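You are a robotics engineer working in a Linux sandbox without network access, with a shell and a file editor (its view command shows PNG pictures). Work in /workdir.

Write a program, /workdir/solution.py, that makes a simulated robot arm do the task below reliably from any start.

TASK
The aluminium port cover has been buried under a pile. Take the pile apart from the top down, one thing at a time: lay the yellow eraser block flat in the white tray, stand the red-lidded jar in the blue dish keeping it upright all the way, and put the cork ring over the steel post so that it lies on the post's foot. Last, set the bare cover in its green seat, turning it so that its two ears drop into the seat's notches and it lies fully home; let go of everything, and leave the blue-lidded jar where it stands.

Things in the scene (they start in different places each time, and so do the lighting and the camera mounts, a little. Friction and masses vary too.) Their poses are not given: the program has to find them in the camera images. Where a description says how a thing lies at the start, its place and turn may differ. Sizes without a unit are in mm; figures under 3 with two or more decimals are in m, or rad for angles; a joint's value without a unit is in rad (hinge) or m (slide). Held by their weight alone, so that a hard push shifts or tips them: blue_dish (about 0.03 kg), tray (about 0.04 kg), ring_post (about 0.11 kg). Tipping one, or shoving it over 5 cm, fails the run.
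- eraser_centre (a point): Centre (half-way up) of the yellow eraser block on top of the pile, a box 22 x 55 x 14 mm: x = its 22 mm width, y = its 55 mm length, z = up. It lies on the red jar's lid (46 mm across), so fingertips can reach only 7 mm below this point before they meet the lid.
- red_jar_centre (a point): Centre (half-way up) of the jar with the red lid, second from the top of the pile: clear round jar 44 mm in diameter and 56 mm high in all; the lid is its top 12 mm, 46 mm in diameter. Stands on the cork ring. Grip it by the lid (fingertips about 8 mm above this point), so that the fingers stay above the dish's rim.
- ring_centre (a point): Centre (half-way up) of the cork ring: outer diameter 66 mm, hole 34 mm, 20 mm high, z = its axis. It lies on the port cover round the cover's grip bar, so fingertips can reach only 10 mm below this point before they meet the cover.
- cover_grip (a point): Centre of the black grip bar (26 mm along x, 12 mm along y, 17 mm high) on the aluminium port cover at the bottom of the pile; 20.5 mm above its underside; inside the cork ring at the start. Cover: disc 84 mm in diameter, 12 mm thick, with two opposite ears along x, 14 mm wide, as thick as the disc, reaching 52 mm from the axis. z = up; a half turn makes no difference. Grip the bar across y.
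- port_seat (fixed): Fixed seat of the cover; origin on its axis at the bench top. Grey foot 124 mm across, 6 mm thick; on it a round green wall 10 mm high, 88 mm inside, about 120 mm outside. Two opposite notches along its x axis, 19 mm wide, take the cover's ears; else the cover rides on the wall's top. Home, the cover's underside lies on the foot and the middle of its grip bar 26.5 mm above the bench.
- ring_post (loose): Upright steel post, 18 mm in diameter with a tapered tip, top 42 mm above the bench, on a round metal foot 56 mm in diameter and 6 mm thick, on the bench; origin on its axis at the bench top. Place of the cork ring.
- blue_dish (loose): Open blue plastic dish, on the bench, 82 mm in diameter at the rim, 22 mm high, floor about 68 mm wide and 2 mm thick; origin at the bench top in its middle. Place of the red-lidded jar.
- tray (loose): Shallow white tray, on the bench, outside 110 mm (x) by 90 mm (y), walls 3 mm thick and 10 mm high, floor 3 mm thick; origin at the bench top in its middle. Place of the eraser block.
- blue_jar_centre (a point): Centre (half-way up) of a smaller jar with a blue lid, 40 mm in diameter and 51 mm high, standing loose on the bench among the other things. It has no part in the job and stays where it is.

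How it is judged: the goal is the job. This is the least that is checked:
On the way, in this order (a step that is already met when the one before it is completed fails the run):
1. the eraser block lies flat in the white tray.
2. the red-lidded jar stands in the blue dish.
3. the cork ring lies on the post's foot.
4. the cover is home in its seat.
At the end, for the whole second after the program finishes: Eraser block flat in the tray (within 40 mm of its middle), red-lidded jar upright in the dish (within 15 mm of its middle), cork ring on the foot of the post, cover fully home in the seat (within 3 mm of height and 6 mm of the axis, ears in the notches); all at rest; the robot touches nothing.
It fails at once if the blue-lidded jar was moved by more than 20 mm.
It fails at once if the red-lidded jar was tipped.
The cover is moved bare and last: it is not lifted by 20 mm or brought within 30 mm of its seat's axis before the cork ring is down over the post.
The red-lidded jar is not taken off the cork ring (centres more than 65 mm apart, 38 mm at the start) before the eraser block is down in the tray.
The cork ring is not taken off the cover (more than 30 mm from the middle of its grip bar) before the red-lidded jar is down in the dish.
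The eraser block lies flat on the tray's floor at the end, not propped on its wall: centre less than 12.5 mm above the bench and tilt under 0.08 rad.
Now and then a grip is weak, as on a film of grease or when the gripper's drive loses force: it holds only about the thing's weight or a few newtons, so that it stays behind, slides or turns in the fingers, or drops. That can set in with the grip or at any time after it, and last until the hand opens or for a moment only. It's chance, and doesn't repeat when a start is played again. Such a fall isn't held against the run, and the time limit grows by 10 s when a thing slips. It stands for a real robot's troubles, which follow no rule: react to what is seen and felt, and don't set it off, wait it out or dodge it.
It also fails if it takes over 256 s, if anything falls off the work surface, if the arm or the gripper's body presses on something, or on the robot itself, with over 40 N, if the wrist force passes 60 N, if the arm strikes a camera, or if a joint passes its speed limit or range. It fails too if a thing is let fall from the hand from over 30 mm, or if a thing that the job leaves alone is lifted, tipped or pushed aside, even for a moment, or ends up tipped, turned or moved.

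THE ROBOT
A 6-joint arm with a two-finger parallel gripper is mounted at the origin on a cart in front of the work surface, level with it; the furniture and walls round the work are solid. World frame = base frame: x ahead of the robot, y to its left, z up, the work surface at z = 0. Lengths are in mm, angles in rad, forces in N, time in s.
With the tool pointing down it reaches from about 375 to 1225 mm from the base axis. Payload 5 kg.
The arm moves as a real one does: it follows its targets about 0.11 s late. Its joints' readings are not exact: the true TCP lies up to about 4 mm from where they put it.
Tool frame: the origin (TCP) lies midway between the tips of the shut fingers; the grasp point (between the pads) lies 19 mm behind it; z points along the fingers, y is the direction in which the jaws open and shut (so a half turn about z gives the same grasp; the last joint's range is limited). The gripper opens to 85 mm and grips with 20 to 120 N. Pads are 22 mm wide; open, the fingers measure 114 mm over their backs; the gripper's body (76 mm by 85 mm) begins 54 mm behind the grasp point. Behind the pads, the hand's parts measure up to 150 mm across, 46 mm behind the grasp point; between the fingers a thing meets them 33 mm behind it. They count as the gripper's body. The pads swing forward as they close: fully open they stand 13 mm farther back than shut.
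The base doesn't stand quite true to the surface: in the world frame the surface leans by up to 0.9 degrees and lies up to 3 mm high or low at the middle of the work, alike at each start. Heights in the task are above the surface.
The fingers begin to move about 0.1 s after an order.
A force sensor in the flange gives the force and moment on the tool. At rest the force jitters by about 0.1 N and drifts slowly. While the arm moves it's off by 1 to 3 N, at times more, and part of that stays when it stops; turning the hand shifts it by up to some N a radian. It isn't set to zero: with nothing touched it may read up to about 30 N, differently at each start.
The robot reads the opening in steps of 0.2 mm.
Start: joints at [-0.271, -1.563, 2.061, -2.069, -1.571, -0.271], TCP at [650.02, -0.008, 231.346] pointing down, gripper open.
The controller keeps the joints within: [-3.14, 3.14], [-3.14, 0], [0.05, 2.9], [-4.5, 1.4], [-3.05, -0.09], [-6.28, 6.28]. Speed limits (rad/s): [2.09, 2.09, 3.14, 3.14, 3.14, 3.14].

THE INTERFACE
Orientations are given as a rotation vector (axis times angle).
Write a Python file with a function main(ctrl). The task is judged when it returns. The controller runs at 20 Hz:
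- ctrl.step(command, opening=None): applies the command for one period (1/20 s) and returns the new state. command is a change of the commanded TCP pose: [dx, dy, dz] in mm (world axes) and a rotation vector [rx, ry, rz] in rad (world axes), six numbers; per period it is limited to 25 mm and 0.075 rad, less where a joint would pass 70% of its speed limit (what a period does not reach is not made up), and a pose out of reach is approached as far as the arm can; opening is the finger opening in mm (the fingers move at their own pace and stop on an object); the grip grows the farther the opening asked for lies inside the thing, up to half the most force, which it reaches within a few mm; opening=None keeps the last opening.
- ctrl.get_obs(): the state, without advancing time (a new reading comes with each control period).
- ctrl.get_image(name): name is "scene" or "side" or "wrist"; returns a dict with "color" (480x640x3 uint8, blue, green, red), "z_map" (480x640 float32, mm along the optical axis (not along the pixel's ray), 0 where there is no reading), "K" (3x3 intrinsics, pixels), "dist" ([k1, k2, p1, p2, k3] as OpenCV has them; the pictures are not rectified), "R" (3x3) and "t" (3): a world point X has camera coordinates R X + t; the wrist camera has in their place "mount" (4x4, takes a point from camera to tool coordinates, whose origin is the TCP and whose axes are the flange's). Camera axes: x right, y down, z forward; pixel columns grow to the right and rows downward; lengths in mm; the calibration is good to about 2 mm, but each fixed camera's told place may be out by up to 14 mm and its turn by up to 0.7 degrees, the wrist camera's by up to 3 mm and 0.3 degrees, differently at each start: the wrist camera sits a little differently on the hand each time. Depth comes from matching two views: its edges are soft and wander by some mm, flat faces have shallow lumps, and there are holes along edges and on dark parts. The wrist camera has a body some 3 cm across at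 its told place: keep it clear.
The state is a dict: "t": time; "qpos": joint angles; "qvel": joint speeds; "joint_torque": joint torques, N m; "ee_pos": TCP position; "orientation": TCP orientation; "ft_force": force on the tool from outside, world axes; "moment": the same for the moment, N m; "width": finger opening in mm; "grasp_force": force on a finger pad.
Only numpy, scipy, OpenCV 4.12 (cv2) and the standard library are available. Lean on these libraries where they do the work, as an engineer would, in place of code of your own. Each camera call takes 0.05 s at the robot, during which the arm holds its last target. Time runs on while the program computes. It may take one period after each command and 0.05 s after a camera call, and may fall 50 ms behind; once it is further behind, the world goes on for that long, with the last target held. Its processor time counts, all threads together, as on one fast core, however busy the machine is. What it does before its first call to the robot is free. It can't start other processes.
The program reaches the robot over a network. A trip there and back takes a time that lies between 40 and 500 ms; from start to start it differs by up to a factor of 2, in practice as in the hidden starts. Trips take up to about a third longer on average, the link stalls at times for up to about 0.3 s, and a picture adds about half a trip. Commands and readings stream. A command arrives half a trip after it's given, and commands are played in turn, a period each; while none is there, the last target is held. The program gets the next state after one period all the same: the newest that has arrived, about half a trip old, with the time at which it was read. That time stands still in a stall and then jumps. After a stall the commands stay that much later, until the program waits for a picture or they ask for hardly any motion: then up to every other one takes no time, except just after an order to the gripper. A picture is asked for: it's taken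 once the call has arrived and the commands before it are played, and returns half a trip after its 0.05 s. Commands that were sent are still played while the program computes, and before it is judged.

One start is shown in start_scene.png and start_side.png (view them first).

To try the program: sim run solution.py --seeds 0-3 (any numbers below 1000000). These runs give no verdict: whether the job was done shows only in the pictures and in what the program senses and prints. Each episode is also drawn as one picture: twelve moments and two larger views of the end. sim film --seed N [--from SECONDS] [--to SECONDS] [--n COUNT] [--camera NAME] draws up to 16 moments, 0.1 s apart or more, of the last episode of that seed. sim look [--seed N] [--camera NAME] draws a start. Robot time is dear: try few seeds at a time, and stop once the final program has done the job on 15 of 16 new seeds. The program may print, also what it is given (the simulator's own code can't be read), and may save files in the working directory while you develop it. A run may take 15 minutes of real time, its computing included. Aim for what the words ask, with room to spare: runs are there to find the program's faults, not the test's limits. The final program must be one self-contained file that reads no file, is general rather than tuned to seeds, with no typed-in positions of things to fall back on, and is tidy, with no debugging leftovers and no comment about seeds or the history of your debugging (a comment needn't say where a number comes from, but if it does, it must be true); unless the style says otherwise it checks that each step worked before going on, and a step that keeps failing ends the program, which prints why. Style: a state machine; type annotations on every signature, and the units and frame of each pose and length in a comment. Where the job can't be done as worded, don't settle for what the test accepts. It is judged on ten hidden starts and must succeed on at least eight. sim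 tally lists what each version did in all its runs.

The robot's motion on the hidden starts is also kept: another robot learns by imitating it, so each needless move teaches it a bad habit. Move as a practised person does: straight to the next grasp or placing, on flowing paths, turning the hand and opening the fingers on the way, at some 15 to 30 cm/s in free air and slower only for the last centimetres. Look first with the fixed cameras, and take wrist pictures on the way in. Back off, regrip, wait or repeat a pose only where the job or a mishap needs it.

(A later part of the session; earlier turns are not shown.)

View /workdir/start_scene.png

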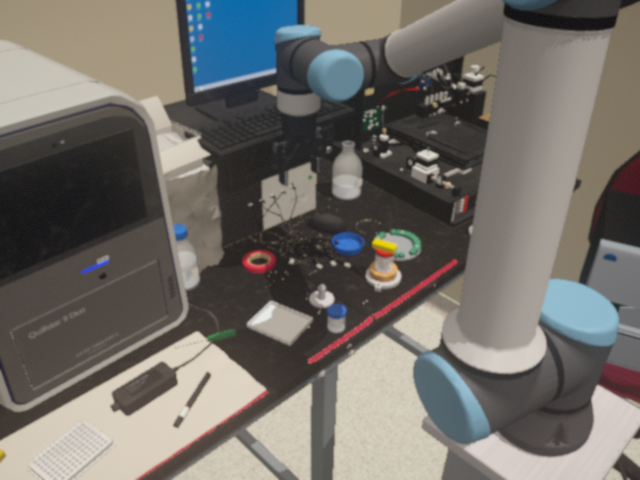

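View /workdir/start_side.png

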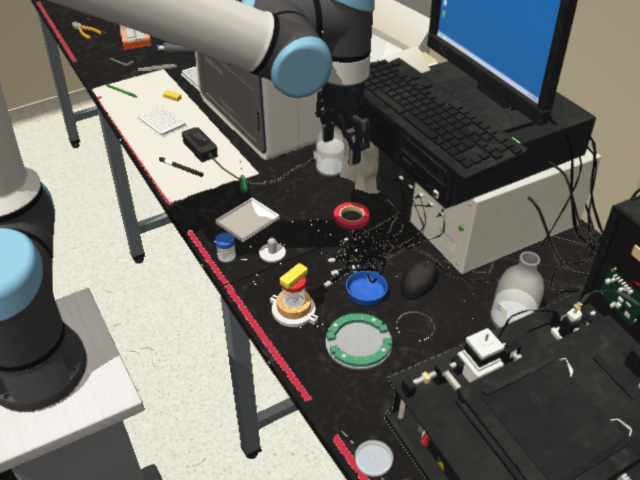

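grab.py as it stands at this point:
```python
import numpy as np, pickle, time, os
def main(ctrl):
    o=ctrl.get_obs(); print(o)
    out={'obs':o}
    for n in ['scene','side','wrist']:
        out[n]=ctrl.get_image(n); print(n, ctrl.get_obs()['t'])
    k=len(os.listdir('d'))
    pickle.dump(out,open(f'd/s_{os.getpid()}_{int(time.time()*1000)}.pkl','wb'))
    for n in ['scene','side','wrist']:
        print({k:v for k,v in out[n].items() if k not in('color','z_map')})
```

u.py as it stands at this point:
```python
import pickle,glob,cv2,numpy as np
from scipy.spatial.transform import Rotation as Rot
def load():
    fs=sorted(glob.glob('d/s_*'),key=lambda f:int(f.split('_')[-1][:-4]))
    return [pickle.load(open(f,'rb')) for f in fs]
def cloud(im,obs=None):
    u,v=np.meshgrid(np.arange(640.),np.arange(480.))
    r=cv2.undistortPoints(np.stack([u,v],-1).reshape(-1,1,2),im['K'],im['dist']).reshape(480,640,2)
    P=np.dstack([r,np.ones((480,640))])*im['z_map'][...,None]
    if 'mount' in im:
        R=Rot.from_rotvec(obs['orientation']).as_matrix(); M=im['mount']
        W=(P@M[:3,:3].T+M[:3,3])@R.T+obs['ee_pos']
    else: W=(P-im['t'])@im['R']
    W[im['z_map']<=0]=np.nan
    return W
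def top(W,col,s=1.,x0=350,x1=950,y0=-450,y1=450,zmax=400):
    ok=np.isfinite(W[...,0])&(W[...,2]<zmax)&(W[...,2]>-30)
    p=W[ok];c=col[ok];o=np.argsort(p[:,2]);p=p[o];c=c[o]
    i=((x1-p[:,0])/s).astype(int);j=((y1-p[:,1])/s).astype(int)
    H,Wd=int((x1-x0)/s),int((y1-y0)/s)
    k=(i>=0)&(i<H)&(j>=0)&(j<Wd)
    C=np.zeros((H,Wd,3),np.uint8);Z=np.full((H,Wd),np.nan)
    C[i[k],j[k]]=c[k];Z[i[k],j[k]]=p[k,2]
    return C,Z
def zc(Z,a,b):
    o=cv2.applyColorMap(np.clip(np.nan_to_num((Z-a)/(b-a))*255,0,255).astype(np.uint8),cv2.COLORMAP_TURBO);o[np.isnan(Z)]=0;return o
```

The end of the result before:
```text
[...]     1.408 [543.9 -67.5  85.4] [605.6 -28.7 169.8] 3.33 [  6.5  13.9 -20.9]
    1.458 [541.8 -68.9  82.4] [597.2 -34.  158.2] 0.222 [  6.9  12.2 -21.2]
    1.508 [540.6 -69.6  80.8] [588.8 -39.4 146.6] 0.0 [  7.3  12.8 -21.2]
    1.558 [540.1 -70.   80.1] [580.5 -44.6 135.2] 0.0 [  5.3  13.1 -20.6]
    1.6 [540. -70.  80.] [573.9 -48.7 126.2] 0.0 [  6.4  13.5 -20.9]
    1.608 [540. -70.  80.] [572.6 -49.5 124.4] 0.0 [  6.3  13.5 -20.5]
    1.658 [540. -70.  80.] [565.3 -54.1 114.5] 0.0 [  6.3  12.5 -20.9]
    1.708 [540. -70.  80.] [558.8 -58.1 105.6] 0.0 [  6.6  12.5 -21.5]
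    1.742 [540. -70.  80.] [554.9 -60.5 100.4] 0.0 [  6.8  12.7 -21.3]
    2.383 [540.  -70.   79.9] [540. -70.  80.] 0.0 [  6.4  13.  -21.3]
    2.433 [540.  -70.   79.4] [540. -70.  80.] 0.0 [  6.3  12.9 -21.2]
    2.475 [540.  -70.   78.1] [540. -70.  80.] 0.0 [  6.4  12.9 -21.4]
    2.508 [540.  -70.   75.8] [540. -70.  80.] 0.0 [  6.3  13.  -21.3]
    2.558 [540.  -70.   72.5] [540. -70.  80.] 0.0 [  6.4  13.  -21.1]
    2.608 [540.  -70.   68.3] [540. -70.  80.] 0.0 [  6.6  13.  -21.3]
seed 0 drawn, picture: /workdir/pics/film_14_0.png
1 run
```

```bash
cd /workdir; sed -i 's/; print(o)//; /^    for n in \[.scene.,.side.,.wrist.\]:$/{x;s/^/x/;/xx/{x;Q};x}' grab.py; cat grab.py; sim run grab.py --seeds 12-35 | tail -1
cat > v4.py <<'E'
from u import *
D=load()
def plane(W):
    p=W[::4,::4].reshape(-1,3);p=p[np.isfinite(p[:,0])]
    p=p[(p[:,0]>450)&(p[:,0]<730)&(abs(p[:,1])<330)&(abs(p[:,2])<35)]
    A=np.c_[p[:,:2],np.ones(len(p))];k=abs(p[:,2]-np.median(p[:,2]))<8
    for t in (6,4,3,2.5):
        c=np.linalg.lstsq(A[k],p[k,2],rcond=None)[0];k=abs(A@c-p[:,2])<t
    return c
out=[]
for d in D[12:]:
    im=d['side'];c=plane(cloud(im))
    X,Y=np.meshgrid(np.arange(760,400,-2.),np.arange(400,-400,-2.),indexing='ij')
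    P=np.dstack([X,Y,c[0]*X+c[1]*Y+c[2]+6]).reshape(-1,3)
    uv=cv2.projectPoints(P,cv2.Rodrigues(im['R'])[0],im['t'],im['K'],im['dist'])[0].reshape(*X.shape,2).astype(np.float32)
    out.append(cv2.remap(im['color'],uv,None,1))
cv2.imwrite('o.png',np.vstack([np.hstack(out[i:i+4]) for i in range(0,24,4)]))
E
python3 v4.py
```

View /workdir/o.png

```text
import numpy as np, pickle, time, os
def main(ctrl):
    o=ctrl.get_obs()
    out={'obs':o}
    for n in ['scene','side','wrist']:
        out[n]=ctrl.get_image(n); print(n, ctrl.get_obs()['t'])
    k=len(os.listdir('d'))
    pickle.dump(out,open(f'd/s_{os.getpid()}_{int(time.time()*1000)}.pkl','wb'))
24 run
```

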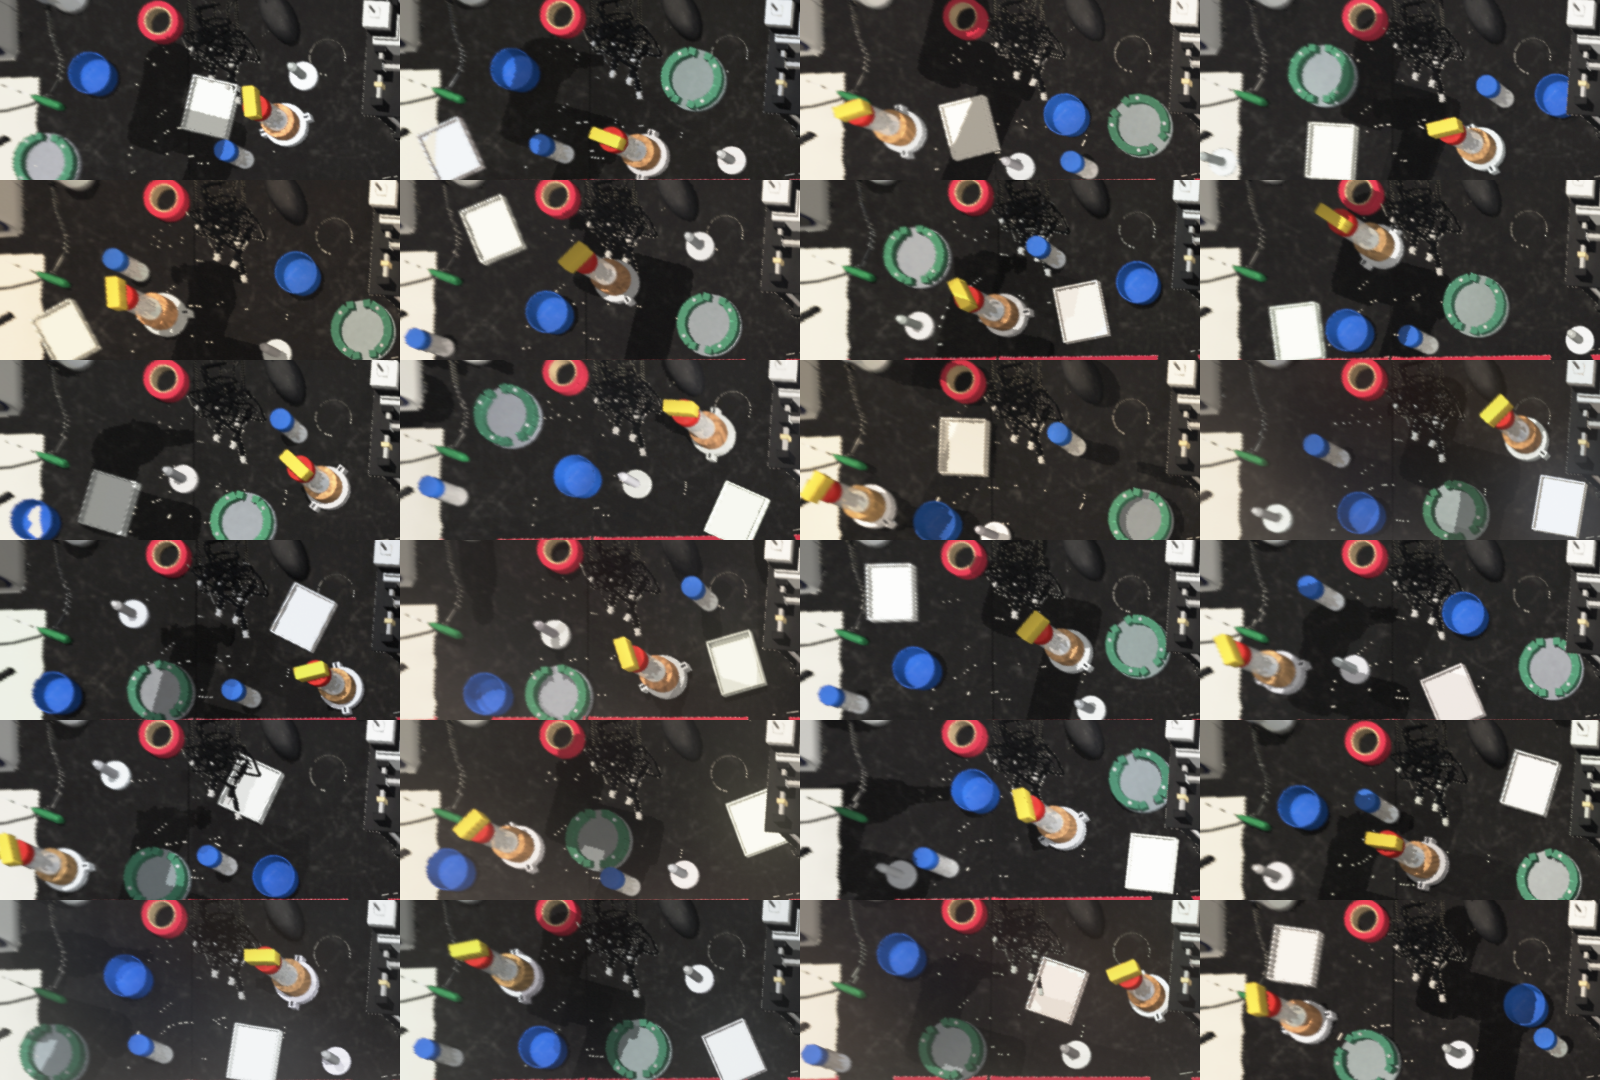

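```bash
cd /workdir; cat > v5.py <<'E'
from u import *
exec(open('v4.py').read().split('out=[]')[0].split('D=load()')[1]);D=load()
out=[]
for k in [1,13,15,16,10,24,34,30]:
  row=[]
  for n in ['scene','side']:
    im=D[k][n];W=cloud(im);c=plane(W);H=(W[...,2]-W[...,0]*c[0]-W[...,1]*c[1]-c[2]).astype(np.float32)
    X,Y=np.meshgrid(np.arange(760,380,-2.),np.arange(500,-440,-2.),indexing='ij')
    P=np.dstack([X,Y,c[0]*X+c[1]*Y+c[2]+5]).reshape(-1,3)
    uv=cv2.projectPoints(P,cv2.Rodrigues(im['R'])[0],im['t'],im['K'],im['dist'])[0].reshape(*X.shape,2).astype(np.float32)
    o=cv2.remap(im['color'],uv,None,1)
    if n=='scene': row.append(o)
    f=cv2.GaussianBlur(o.astype(np.float32),(0,0),1)
    r=f[...,0]/(f[...,2]+1);r[f.max(2)<90]=np.nan
    row.append(zc(r,.7,1.1))
    if n=='side': row.append(zc(cv2.remap(H,uv,None,0),-5,45))
  out.append(np.hstack(row))
cv2.imwrite('o.png',np.vstack(out))
E
python3 v5.py
```

View /workdir/o.png

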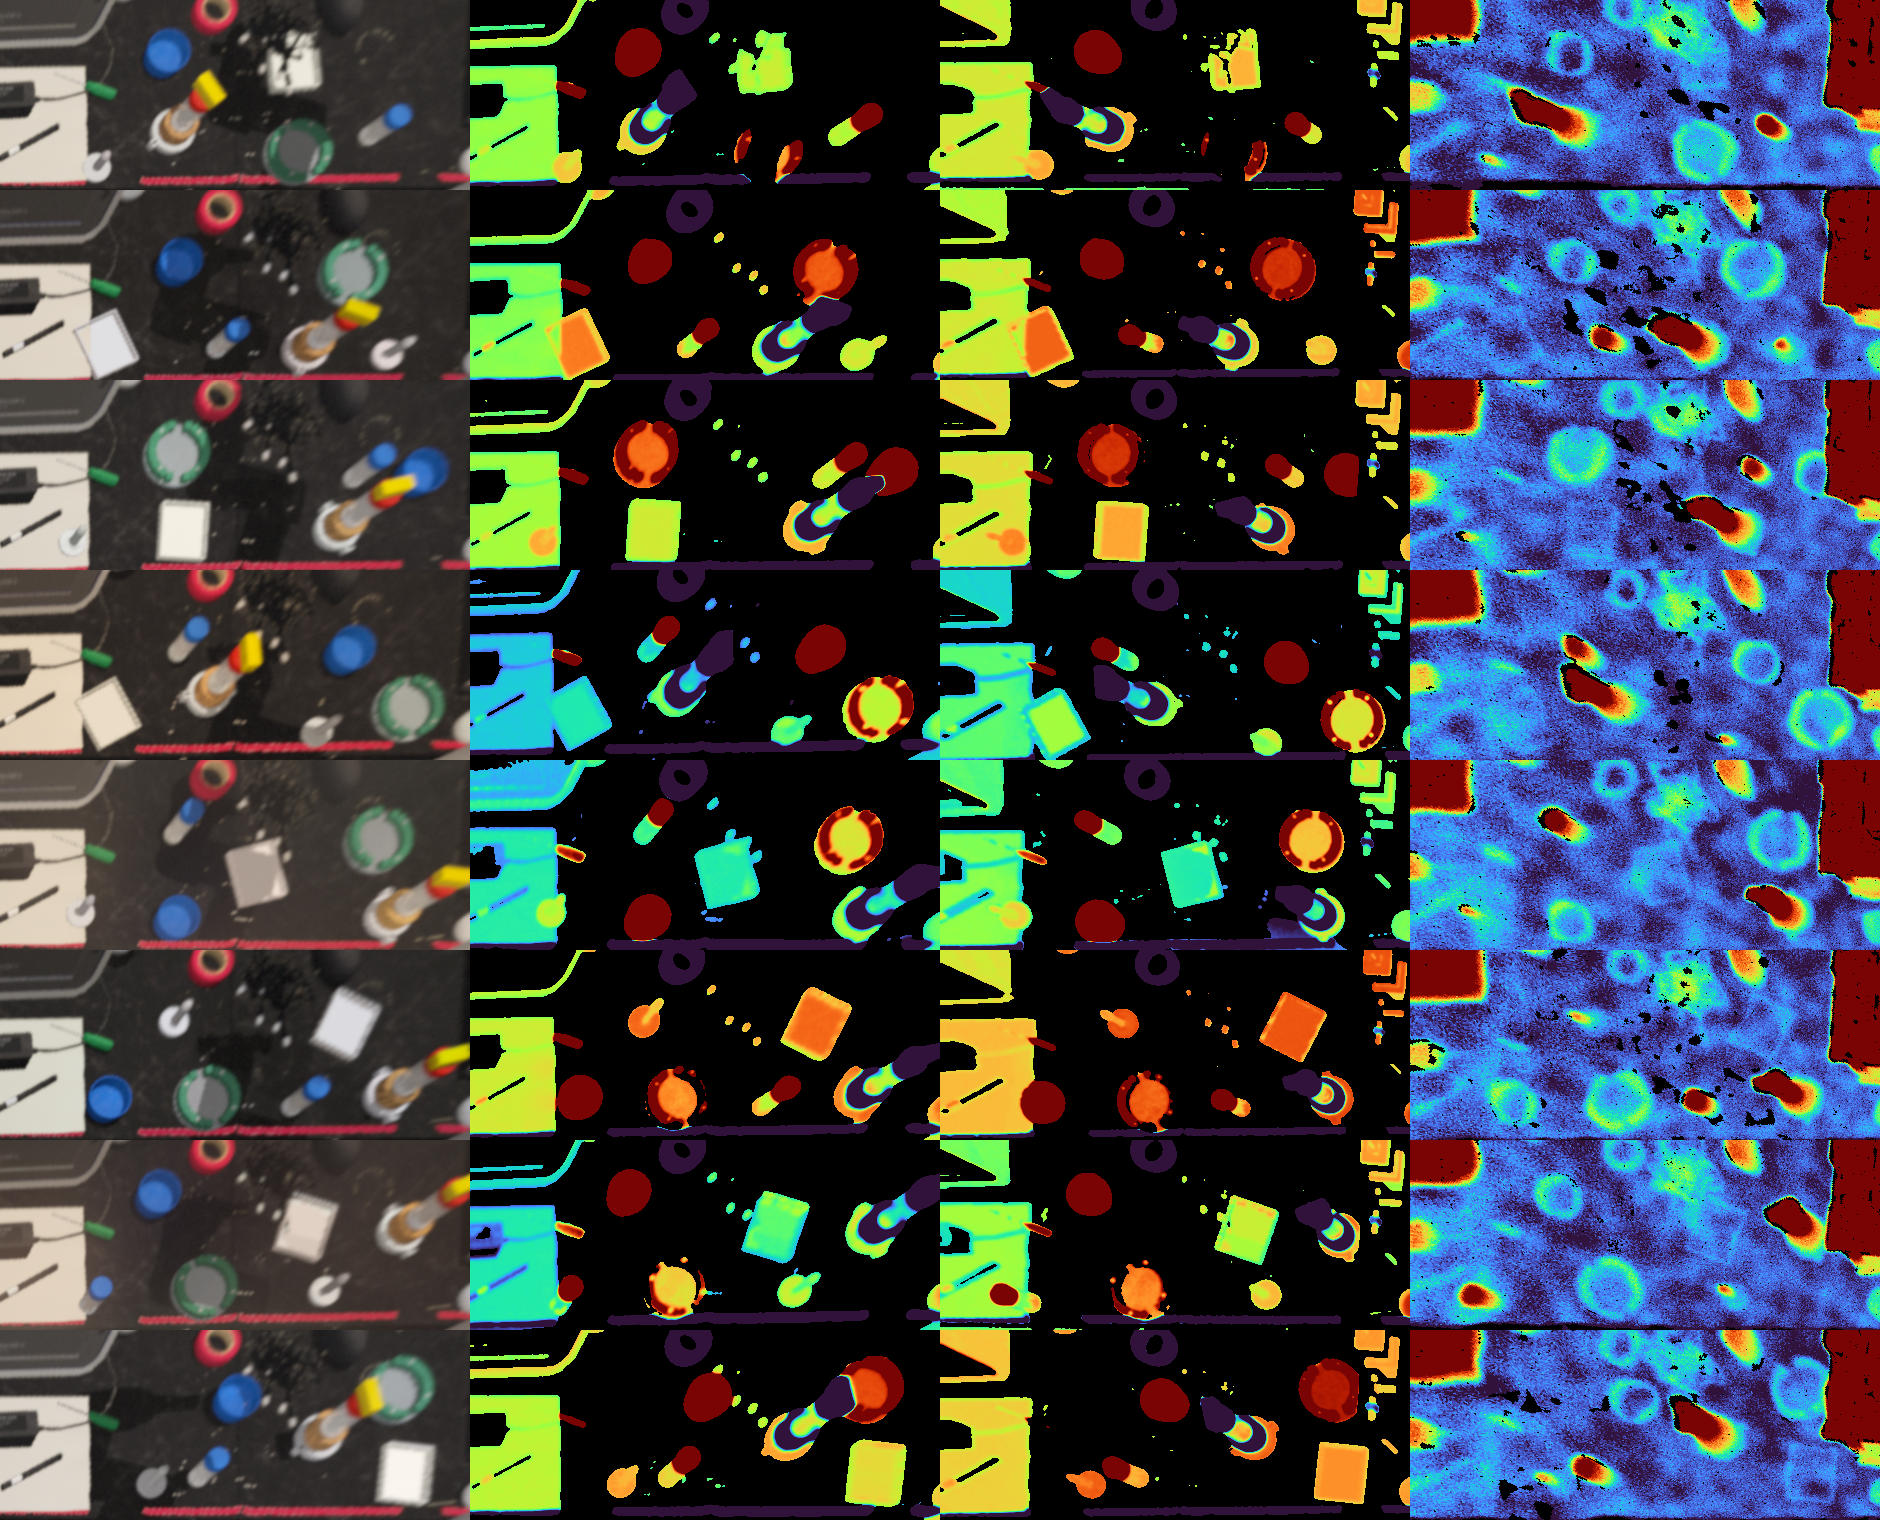

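```bash
cd /workdir; cat > p_vision.py <<'E'
"""Take the pile apart from the top down and seat the port cover.

Lengths are in mm, angles in rad, forces in N, times in s. Frames:
  world: the robot's base; x ahead, y left, z up.
  tool:  origin at the TCP; it always points down, so its pose is (x, y, z, yaw),
         where yaw is the heading of tool x (the wrist camera's side) about world z.
  shape: origin in the middle of a thing's underside, z up.
A "height" is measured up from the bench, which leans a little in the world frame.
"""
from __future__ import annotations

from dataclasses import dataclass, replace
from enum import Enum, auto
from functools import cached_property
from typing import Any, Callable

import cv2
import numpy as np
from scipy.optimize import least_squares
from scipy.spatial.transform import Rotation

Array = np.ndarray
cv2.setNumThreads(1)


# ------------------------------------------------------------------ geometry

def heading(yaw: float | Array) -> Array:
    """Unit vector(s) in the xy plane at yaw [rad]."""
    return np.stack([np.cos(yaw), np.sin(yaw)], axis=-1)


def turned(xy: Array, yaw: float) -> Array:
    """Vector(s) xy turned about z by yaw [rad]."""
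    c, s = np.cos(yaw), np.sin(yaw)
    return xy @ np.array([[c, s], [-s, c]])


def wrapped(angle: float, period: float = np.pi) -> float:
    """The angle [rad] brought within half a period of zero."""
    return (angle + period / 2) % period - period / 2


def fit_plane(points: Array, guess: Array, gates: tuple[float, ...]) -> Array:
    """Plane (a, b, c), z = a x + b y + c [mm], of the points inside ever tighter gates [mm]."""
    plane = guess
    design = np.c_[points[:, :2], np.ones(len(points))]
    for gate in gates:
        near = np.abs(design @ plane - points[:, 2]) < gate
        if near.sum() >= 30:
            plane = np.linalg.lstsq(design[near], points[near, 2], rcond=None)[0]
    return plane


def arc(radius: float, low: float, high: float, gap: float = 0.0, sign: float = 1.0) -> Array:
    """Edge points of a round wall, leaving out |y| < gap; see Shape.edges [mm, shape frame]."""
    out = heading(np.linspace(0, 2 * np.pi, 72, endpoint=False))
    out = out[np.abs(out[:, 1]) * radius >= gap]
    return np.c_[radius * out, sign * out, np.tile([low, high], (len(out), 1))]


def flanks(xs: Array, y: float, low: float, high: float, sign: float = 1.0) -> Array:
    """Edge points of two walls along x, at +y and -y; see Shape.edges [mm, shape frame]."""
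    return np.array([[x, s * y, 0.0, s * sign, low, high] for x in xs for s in (1, -1)])


def box(half_x: float, half_y: float, low: float, high: float, sign: float = 1.0) -> Array:
    """Edge points of the four walls of a box; see Shape.edges [mm, shape frame]."""
    along = np.linspace(-0.8, 0.8, 14)
    ends = flanks(along[::2] * half_y, half_x, low, high, sign)[:, [1, 0, 3, 2, 4, 5]]
    return np.r_[flanks(along * half_x, half_y, low, high, sign), ends]


# -------------------------------------------------------------------- things

@dataclass(frozen=True, eq=False)
class Shape:
    """How a thing looks from above. Lengths in mm, shape frame."""
    name: str
    colour: str                                # the View mask that it shows in
    face: float                                # z of its coloured top face
    tall: float                                # z of its highest part
    radius: float                              # of the circle round it
    covers: Callable[[Array, Array], Array]    # is (x, y) on the coloured face?
    edges: Array                               # rows: x, y, normal out of the colour, wall's low and high z
    oriented: bool = False                     # has a yaw; a half turn makes no difference


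def band(inner: float, outer: float) -> Callable[[Array, Array], Array]:
    """Face between two radii [mm]."""
    return lambda x, y: (np.hypot(x, y) >= inner) & (np.hypot(x, y) <= outer)


def slab(half_x: float, half_y: float) -> Callable[[Array, Array], Array]:
    """Rectangular face with the given half sides [mm]."""
    return lambda x, y: (np.abs(x) <= half_x) & (np.abs(y) <= half_y)


def cover_face(x: Array, y: Array) -> Array:
    """The cover's disc and ears without its grip bar [mm, shape frame]."""
    return (band(0, 42)(x, y) | slab(52, 7)(x, y)) & ~slab(13, 6)(x, y)


def seat_face(x: Array, y: Array) -> Array:
    """The top of the seat's wall without its notches [mm, shape frame]."""
    return band(44, 60)(x, y) & (np.abs(y) > 9.5)


EAR_XS = np.array([-50.0, -48.5, -47, -45.5, 45.5, 47, 48.5, 50])      # mm, shape frame
NOTCH_XS = np.array([-54.0, -52, -50, -48, -46, 46, 48, 50, 52, 54])   # mm, shape frame

ERASER = Shape("eraser", "yellow", 14, 14, 30, slab(27.5, 11), box(27.5, 11, 0, 14), True)
RED_JAR = Shape("red-lidded jar", "red", 56, 56, 23, band(0, 23), arc(23, 44, 56))
RING = Shape("cork ring", "cork", 20, 20, 33, band(17, 33), arc(33, 0, 20))
COVER = Shape("cover", "white", 12, 29, 52, cover_face,
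              np.r_[arc(42, 0, 12, gap=10), flanks(EAR_XS, 7, 0, 12)], True)
TRAY = Shape("tray", "white", 6, 13, 71, slab(55, 45), box(55, 45, 0, 10), True)
DISH = Shape("dish", "blue", 15, 22, 41, band(0, 40), arc(41, 21, 22))
POST = Shape("post", "white", 6, 42, 28, band(0, 28), arc(28, 0, 6))
SEAT = Shape("seat", "green", 16, 16, 62, seat_face,
             np.r_[arc(44, 6, 16, gap=22, sign=-1), flanks(NOTCH_XS, 9.5, 6, 16, sign=-1)], True)
BLUE_JAR = Shape("blue-lidded jar", "blue", 51, 51, 20, band(0, 20), arc(20, 40, 51))


@dataclass(frozen=True)
class Pose:
    """Where a thing is."""
    xy: Array            # mm, world: its axis
    base: float = 0.0    # mm above the bench: the middle of its underside
    yaw: float = 0.0     # rad about world z: its x axis
    tilt: float = 0.0    # rad: its z axis from the bench's normal


# -------------------------------------------------------------------- vision

WORK_LOW = np.array([390.0, -400.0])    # mm, world xy: corners of the free part of the bench
WORK_HIGH = np.array([730.0, 420.0])
PIXELS = np.dstack(np.meshgrid(np.arange(0, 640, 4.0), np.arange(0, 480, 4.0)))


class View:
    """One colour and depth picture, placed in the world frame."""

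    def __init__(self, image: dict[str, Any], state: dict[str, Any]) -> None:
        self.colour, self.depth = image["color"], image["z_map"]
        self.lens, self.distortion = image["K"], image["dist"]
        if "mount" in image:
            tool = Rotation.from_rotvec(state["orientation"]).as_matrix()
            self.axes = tool @ image["mount"][:3, :3]                   # camera to world
            self.eye = tool @ image["mount"][:3, 3] + state["ee_pos"]   # mm, world
        else:
            self.axes, self.eye = image["R"].T, -image["R"].T @ image["t"]
        self.hsv = cv2.cvtColor(self.colour, cv2.COLOR_BGR2HSV)
        rays = cv2.undistortPoints(PIXELS.reshape(-1, 1, 2), self.lens, self.distortion)
        rays = (np.c_[rays[:, 0], np.ones(len(rays))] @ self.axes.T).reshape(120, 160, 3)
        rays = cv2.warpAffine(rays.astype(np.float32), np.diag([4.0, 4.0, 1.0])[:2], (640, 480),
                              borderMode=cv2.BORDER_REPLICATE)
        self.points = rays * self.depth[..., None] + self.eye.astype(np.float32)   # mm, world
        self.bench, self.dark = self._find_bench()
        a, b, c = self.bench
        self.height = self.points @ np.float32([-a, -b, 1]) - np.float32(c)        # mm
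        self.height[self.depth <= 0] = np.nan
        self._masks: dict[str, Array] = {}

    def _find_bench(self) -> tuple[Array, float]:
        """The black bench's plane (z = a x + b y + c [mm, world]) and its brightness."""
        points = self.points[::4, ::4].reshape(-1, 3).astype(float)
        value = self.hsv[::4, ::4, 2].ravel()
        keep = np.all((points[:, :2] > WORK_LOW) & (points[:, :2] < WORK_HIGH), axis=1)
        keep &= np.abs(points[:, 2]) < 35
        if keep.sum() < 100:
            raise Failure("a camera does not see the bench")
        keep &= value < max(100, np.percentile(value[keep], 15))
        level = np.array([0, 0, np.percentile(points[keep, 2], 35)])
        return fit_plane(points[keep], level, (6, 4, 3, 2, 1.5)), float(np.median(value[keep]))

    def bench_z(self, xy: Array) -> Array:
        """World z [mm] of the bench under xy [mm, world]."""
        return xy @ self.bench[:2] + self.bench[2]

    def project(self, xy: Array, height: float | Array) -> Array:
        """Pixel (column, row) of the points at xy [mm, world] and height [mm]."""
        world = np.concatenate([xy, (self.bench_z(xy) + height)[..., None]], axis=-1)
        camera = (world - self.eye) @ self.axes
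        flat = camera[..., :2] / np.maximum(camera[..., 2:], 1.0)
        spread = np.minimum(np.sum(flat * flat, axis=-1, keepdims=True), 1.5)
        flat = flat * (1 + spread * (self.distortion[0] + spread * self.distortion[1]))
        return (flat * np.diag(self.lens)[:2] + self.lens[:2, 2]).astype(np.float32)

    def mask(self, colour: str) -> Array:
        """Image that is 1 on the pixels of a named colour and 0 elsewhere."""
        if colour not in self._masks:
            hue, saturation, value = cv2.split(self.hsv)
            if colour == "white":
                found = (value > 1.35 * self.dark + 22) & (saturation < 65) & ~self._mat
            else:
                low, high, vivid = {"yellow": (22, 38, 90), "red": (170, 8, 110), "cork": (6, 26, 48),
                                    "green": (55, 92, 50), "blue": (98, 122, 90)}[colour]
                found = (hue.astype(np.int16) - low) % 180 <= (high - low) % 180
                found &= (saturation > vivid) & (value > 0.9 * self.dark + 8)
            self._masks[colour] = found.astype(np.float32)
        return self._masks[colour]

    @cached_property
    def _mat(self) -> Array:
        """Pixels of a cream mat on the bench: a wide, flat area less blue than white things are."""
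        pale = (self.hsv[..., 2] > 1.35 * self.dark + 22) & (self.hsv[..., 1] < 75)
        flat = pale & (np.abs(self.height - 2) < 6) & (self.points[..., 1] > MAT_Y)
        if flat.sum() < 1500:
            return np.zeros_like(pale)
        smooth = cv2.blur(self.colour, (3, 3)).astype(np.float32)
        blueness = smooth[..., 0] / (smooth[..., 2] + 1)
        cream = blueness < np.percentile(blueness[flat], 40) + 0.025
        return cream & (self.points[..., 1] > MAT_Y - 45)

    def scores(self, shape: Shape, base: float, grid: Array, yaws: Array, slack: float) -> Array:
        """Template match (1 is perfect) for each yaw [rad] at each grid point [mm, world xy].

        The thing's underside is taken to lie at the height base, give or take slack [mm].
        """
        astray = np.abs(self.height - (base + shape.face)) > slack
        plan = cv2.remap(np.where(astray, np.float32(0), self.mask(shape.colour)),
                         self.project(grid, base + shape.face), None, cv2.INTER_LINEAR)
        cell = grid[1, 0, 0] - grid[0, 0, 0]
        reach = np.ceil((shape.radius + 10) / cell)
        span = np.arange(-reach, reach + 1) * cell
        offsets = np.dstack(np.meshgrid(span, span, indexing="ij"))
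        rim = cv2.getStructuringElement(cv2.MORPH_ELLIPSE, (int(8 / cell) * 2 + 1,) * 2)
        maps = []
        for yaw in yaws:
            face = shape.covers(*np.moveaxis(turned(offsets, -yaw), -1, 0)).astype(np.uint8)
            around = cv2.dilate(face, rim) - face
            kernel = face / face.sum() - 0.6 * around / around.sum()
            maps.append(cv2.filter2D(plan, -1, kernel, borderType=cv2.BORDER_CONSTANT))
        return np.array(maps)


class Failure(Exception):
    """The job cannot go on."""


MAT_Y = 345.0


def grid_over(low: Array, high: Array, cell: float) -> Array:
    """Grid of points between two corners [mm, world xy], cell [mm] apart."""
    return np.dstack(np.meshgrid(np.arange(low[0], high[0], cell), np.arange(low[1], high[1], cell),
                                 indexing="ij"))


def survey(views: list[View], shape: Shape, base: float, avoid: list[tuple[Array, float]]) -> tuple[Pose, float]:
    """Rough pose and match of a thing, from the fixed cameras, whose told places disagree.

    base is its underside's height [mm]; avoid lists discs (xy, radius) [mm, world] it is not in.
    """
    grid = grid_over(WORK_LOW - 30, WORK_HIGH + 30, 3.0)
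    yaws = np.arange(0, np.pi, np.pi / 12) if shape.oriented else np.zeros(1)
    allowed = np.all((grid > WORK_LOW) & (grid < WORK_HIGH), axis=-1)
    for xy, radius in avoid:
        allowed &= np.linalg.norm(grid - xy, axis=-1) > radius
    stacks = [view.scores(shape, base, grid, yaws, 24) * allowed for view in views]
    leeway = np.ones((9, 9), np.uint8)
    total = sum(cv2.dilate(stack.max(axis=0), leeway) for stack in stacks)
    peak = grid[np.unravel_index(total.argmax(), total.shape)]
    near = np.abs(grid - peak).max(axis=-1) < 25
    best = [np.unravel_index((stack * near).argmax(), stack.shape) for stack in stacks]
    matches = np.array([stack[index] for stack, index in zip(stacks, best)])
    weights = np.maximum(matches, 1e-3) ** 2
    xy = np.average([grid[index[1:]] for index in best], axis=0, weights=weights)
    doubled = weights @ heading(2 * yaws[[index[0] for index in best]])
    return Pose(xy, base, np.arctan2(doubled[1], doubled[0]) / 2), float(matches.max())
E
cat > c1.py <<'E'
from u import *
from p_vision import *
import time
D=load();out=[]
for k,d in enumerate(D):
    t=time.process_time()
    vs=[View(d[n],d['obs']) for n in ['scene','side']];t1=time.process_time()
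    av=[];res={}
    for s,b,r in [(ERASER,88,52),(SEAT,0,62),(DISH,0,41),(BLUE_JAR,0,20),(TRAY,0,45),(POST,0,0)]:
        p,m=survey(vs,s,b,[(xy,q+20) for xy,q in av]);av.append((p.xy,r));res[s]=(p,m)
    print(k,'%.2f %.2f'%(t1-t,time.process_time()-t1),' '.join('%s(%d,%d,%d) %.2f'%(s.name[:4],*p.xy,np.degrees(p.yaw),m) for s,(p,m) in res.items()))
    g=grid_over(np.array([370,-440]),np.array([750,440]),2.)
    o=cv2.remap(vs[1].colour,vs[1].project(g,6),None,1)
    for s,(p,m) in res.items():
        for e in turned(s.edges[:,:2],p.yaw)+p.xy: cv2.circle(o,(int((e[1]+440)/2),int((e[0]-370)/2)),1,(255,0,255),-1)
    out.append(o[::-1,::-1])
cv2.imwrite('o.png',np.vstack([np.hstack(out[i:i+4]) for i in range(0,len(out),4)]))
E
python3 c1.py
```

View /workdir/o.png

```text
0 0.02 0.24 eras(466,235,7) 0.69 seat(625,210,-15) 0.64 dish(445,97,0) 0.70 blue(620,-207,0) 0.77 tray(567,-302,60) 0.77 post(424,0,0) 0.78
1 0.02 0.23 eras(492,156,38) 0.75 seat(451,-91,29) 0.69 dish(637,173,0) 0.70 blue(486,-238,0) 0.82 tray(619,-89,-83) 0.74 post(427,304,0) 0.80
2 0.02 0.24 eras(615,-146,8) 0.72 seat(452,72,59) 0.67 dish(484,-128,0) 0.70 blue(473,280,0) 0.79 tray(562,-289,-75) 0.72 post(650,211,0) 0.74
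3 0.02 0.23 eras(450,-99,81) 0.78 seat(610,144,-15) 0.69 dish(451,-257,0) 0.70 blue(615,-186,0) 0.83 tray(462,99,-75) 0.76 post(448,291,0) 0.73
4 0.01 0.23 eras(462,-289,-21) 0.68 seat(559,125,-15) 0.70 dish(571,-224,0) 0.70 blue(454,303,0) 0.77 tray(523,-122,-75) 0.77 post(445,-16,0) 0.83
5 0.01 0.24 eras(579,-167,63) 0.78 seat(457,276,0) 0.71 dish(545,163,0) 0.69 blue(631,134,0) 0.75 tray(556,-308,30) 0.70 post(544,-19,0) 0.81
6 0.01 0.24 eras(634,131,-60) 0.69 seat(472,171,7) 0.65 dish(483,-167,0) 0.70 blue(577,-43,0) 0.79 tray(472,9,-60) 0.79 post(505,-273,0) 0.80
7 0.02 0.24 eras(497,1,45) 0.81 seat(469,195,0) 0.69 dish(436,-186,0) 0.69 blue(625,156,0) 0.76 tray(535,-262,90) 0.76 post(536,-143,0) 0.81
8 0.01 0.23 eras(576,-210,77) 0.81 seat(455,285,45) 0.73 dish(605,180,0) 0.70 blue(632,-94,0) 0.77 tray(506,-337,74) 0.79 post(561,87,0) 0.81
9 0.01 0.23 eras(610,183,45) 0.75 seat(561,-253,45) 0.74 dish(523,-5,0) 0.71 blue(423,-248,0) 0.85 tray(490,150,-75) 0.77 post(452,247,0) 0.74
10 0.02 0.24 eras(445,-274,-84) 0.80 seat(595,-247,-15) 0.73 dish(439,164,0) 0.72 blue(609,153,0) 0.75 tray(519,-13,-75) 0.77 post(451,345,0) 0.88
11 0.01 0.24 eras(457,233,59) 0.74 seat(444,-269,-15) 0.72 dish(621,-87,0) 0.63 blue(457,-112,0) 0.80 tray(473,99,74) 0.78 post(489,-10,0) 0.80
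12 0.02 0.24 eras(514,-178,22) 0.68 seat(439,299,-15) 0.70 dish(607,197,0) 0.69 blue(445,-91,0) 0.75 tray(570,-32,74) 0.77 post(610,-209,0) 0.75
13 0.02 0.24 eras(437,-99,68) 0.77 seat(594,-191,-15) 0.69 dish(602,153,0) 0.69 blue(443,71,0) 0.79 tray(446,285,-26) 0.74 post(432,-265,0) 0.78
14 0.01 0.24 eras(497,190,-75) 0.74 seat(508,-272,45) 0.79 dish(526,-118,0) 0.70 blue(421,-157,0) 0.75 tray(508,74,-75) 0.77 post(427,-26,0) 0.80
15 0.01 0.24 eras(466,-168,-82) 0.72 seat(606,149,0) 0.70 dish(572,-325,0) 0.77 blue(559,-207,0) 0.73 tray(473,135,90) 0.77 post(436,356,0) 0.86
16 0.01 0.24 eras(496,76,0) 0.69 seat(466,-317,0) 0.72 dish(571,-189,0) 0.70 blue(584,134,0) 0.80 tray(462,270,29) 0.83 post(426,-142,0) 0.80
17 0.02 0.24 eras(551,-42,-45) 0.77 seat(466,-225,-15) 0.73 dish(484,84,0) 0.69 blue(427,308,0) 0.87 tray(679,214,-75) 0.74 post(622,-203,0) 0.77
18 0.02 0.24 eras(489,3,29) 0.72 seat(603,173,0) 0.67 dish(546,-263,0) 0.70 blue(601,-94,0) 0.76 tray(481,-155,-75) 0.77 post(466,175,0) 0.75
19 0.01 0.23 eras(612,31,80) 0.77 seat(501,-150,-15) 0.71 dish(442,94,0) 0.69 blue(427,-48,0) 0.75 tray(468,211,-82) 0.75 post(434,-351,0) 0.79
20 0.02 0.23 eras(508,-246,51) 0.80 seat(439,-85,-15) 0.70 dish(449,319,0) 0.62 blue(616,-189,0) 0.76 tray(479,183,74) 0.77 post(525,37,0) 0.79
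21 0.01 0.23 eras(596,-226,90) 0.71 seat(638,177,14) 0.66 dish(510,31,0) 0.70 blue(480,282,0) 0.78 tray(458,-286,59) 0.76 post(503,-74,0) 0.77
22 0.01 0.24 eras(462,252,-30) 0.80 seat(436,-280,-15) 0.74 dish(435,107,0) 0.70 blue(585,-148,0) 0.77 tray(574,74,90) 0.77 post(409,13,0) 0.76
23 0.02 0.23 eras(600,-262,-45) 0.72 seat(450,-110,29) 0.77 dish(439,70,0) 0.70 blue(560,129,0) 0.73 tray(446,-313,74) 0.76 post(437,249,0) 0.72
24 0.01 0.24 eras(462,-281,-75) 0.79 seat(454,81,14) 0.69 dish(445,280,0) 0.69 blue(442,-92,0) 0.76 tray(594,-190,59) 0.76 post(612,143,0) 0.74
25 0.02 0.24 eras(473,-131,14) 0.70 seat(435,69,0) 0.69 dish(432,201,0) 0.68 blue(623,-221,0) 0.80 tray(487,-285,-75) 0.81 post(560,83,0) 0.79
26 0.01 0.24 eras(543,-138,-45) 0.75 seat(547,-269,29) 0.74 dish(496,162,0) 0.69 blue(435,298,0) 0.77 tray(645,227,90) 0.77 post(424,-174,0) 0.78
27 0.02 0.24 eras(494,239,22) 0.71 seat(503,-295,0) 0.70 dish(600,-128,0) 0.69 blue(637,139,0) 0.78 tray(463,-92,-60) 0.73 post(504,100,0) 0.76
28 0.02 0.23 eras(450,270,14) 0.69 seat(434,84,-15) 0.67 dish(431,-152,0) 0.70 blue(462,-47,0) 0.75 tray(607,-107,-30) 0.68 post(642,174,0) 0.72
29 0.01 0.22 eras(507,147,-45) 0.79 seat(523,-5,0) 0.72 dish(460,287,0) 0.72 blue(431,-63,0) 0.81 tray(555,-321,15) 0.66 post(453,-171,0) 0.78
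30 0.01 0.22 eras(541,-131,14) 0.67 seat(636,-281,46) 0.70 dish(604,39,0) 0.69 blue(462,101,0) 0.73 tray(490,-308,90) 0.73 post(451,198,0) 0.79
31 0.01 0.23 eras(476,-51,74) 0.79 seat(445,-293,14) 0.78 dish(580,186,0) 0.69 blue(577,30,0) 0.76 tray(641,-252,74) 0.76 post(454,247,0) 0.73
32 0.01 0.23 eras(581,-199,90) 0.70 seat(445,279,0) 0.75 dish(589,125,0) 0.69 blue(448,66,0) 0.74 tray(464,-118,74) 0.76 post(431,-275,0) 0.77
33 0.02 0.23 eras(601,143,-75) 0.66 seat(454,-84,0) 0.73 dish(450,98,0) 0.68 blue(438,288,0) 0.76 tray(466,-269,-60) 0.71 post(596,-202,0) 0.81
34 0.01 0.23 eras(570,-294,-60) 0.72 seat(459,93,29) 0.73 dish(635,189,0) 0.69 blue(431,323,0) 0.88 tray(585,-113,74) 0.73 post(452,-148,0) 0.81
35 0.01 0.23 eras(512,180,7) 0.65 seat(436,54,52) 0.67 dish(544,-257,0) 0.70 blue(463,-318,0) 0.78 tray(670,203,74) 0.75 post(448,-123,0) 0.79
```

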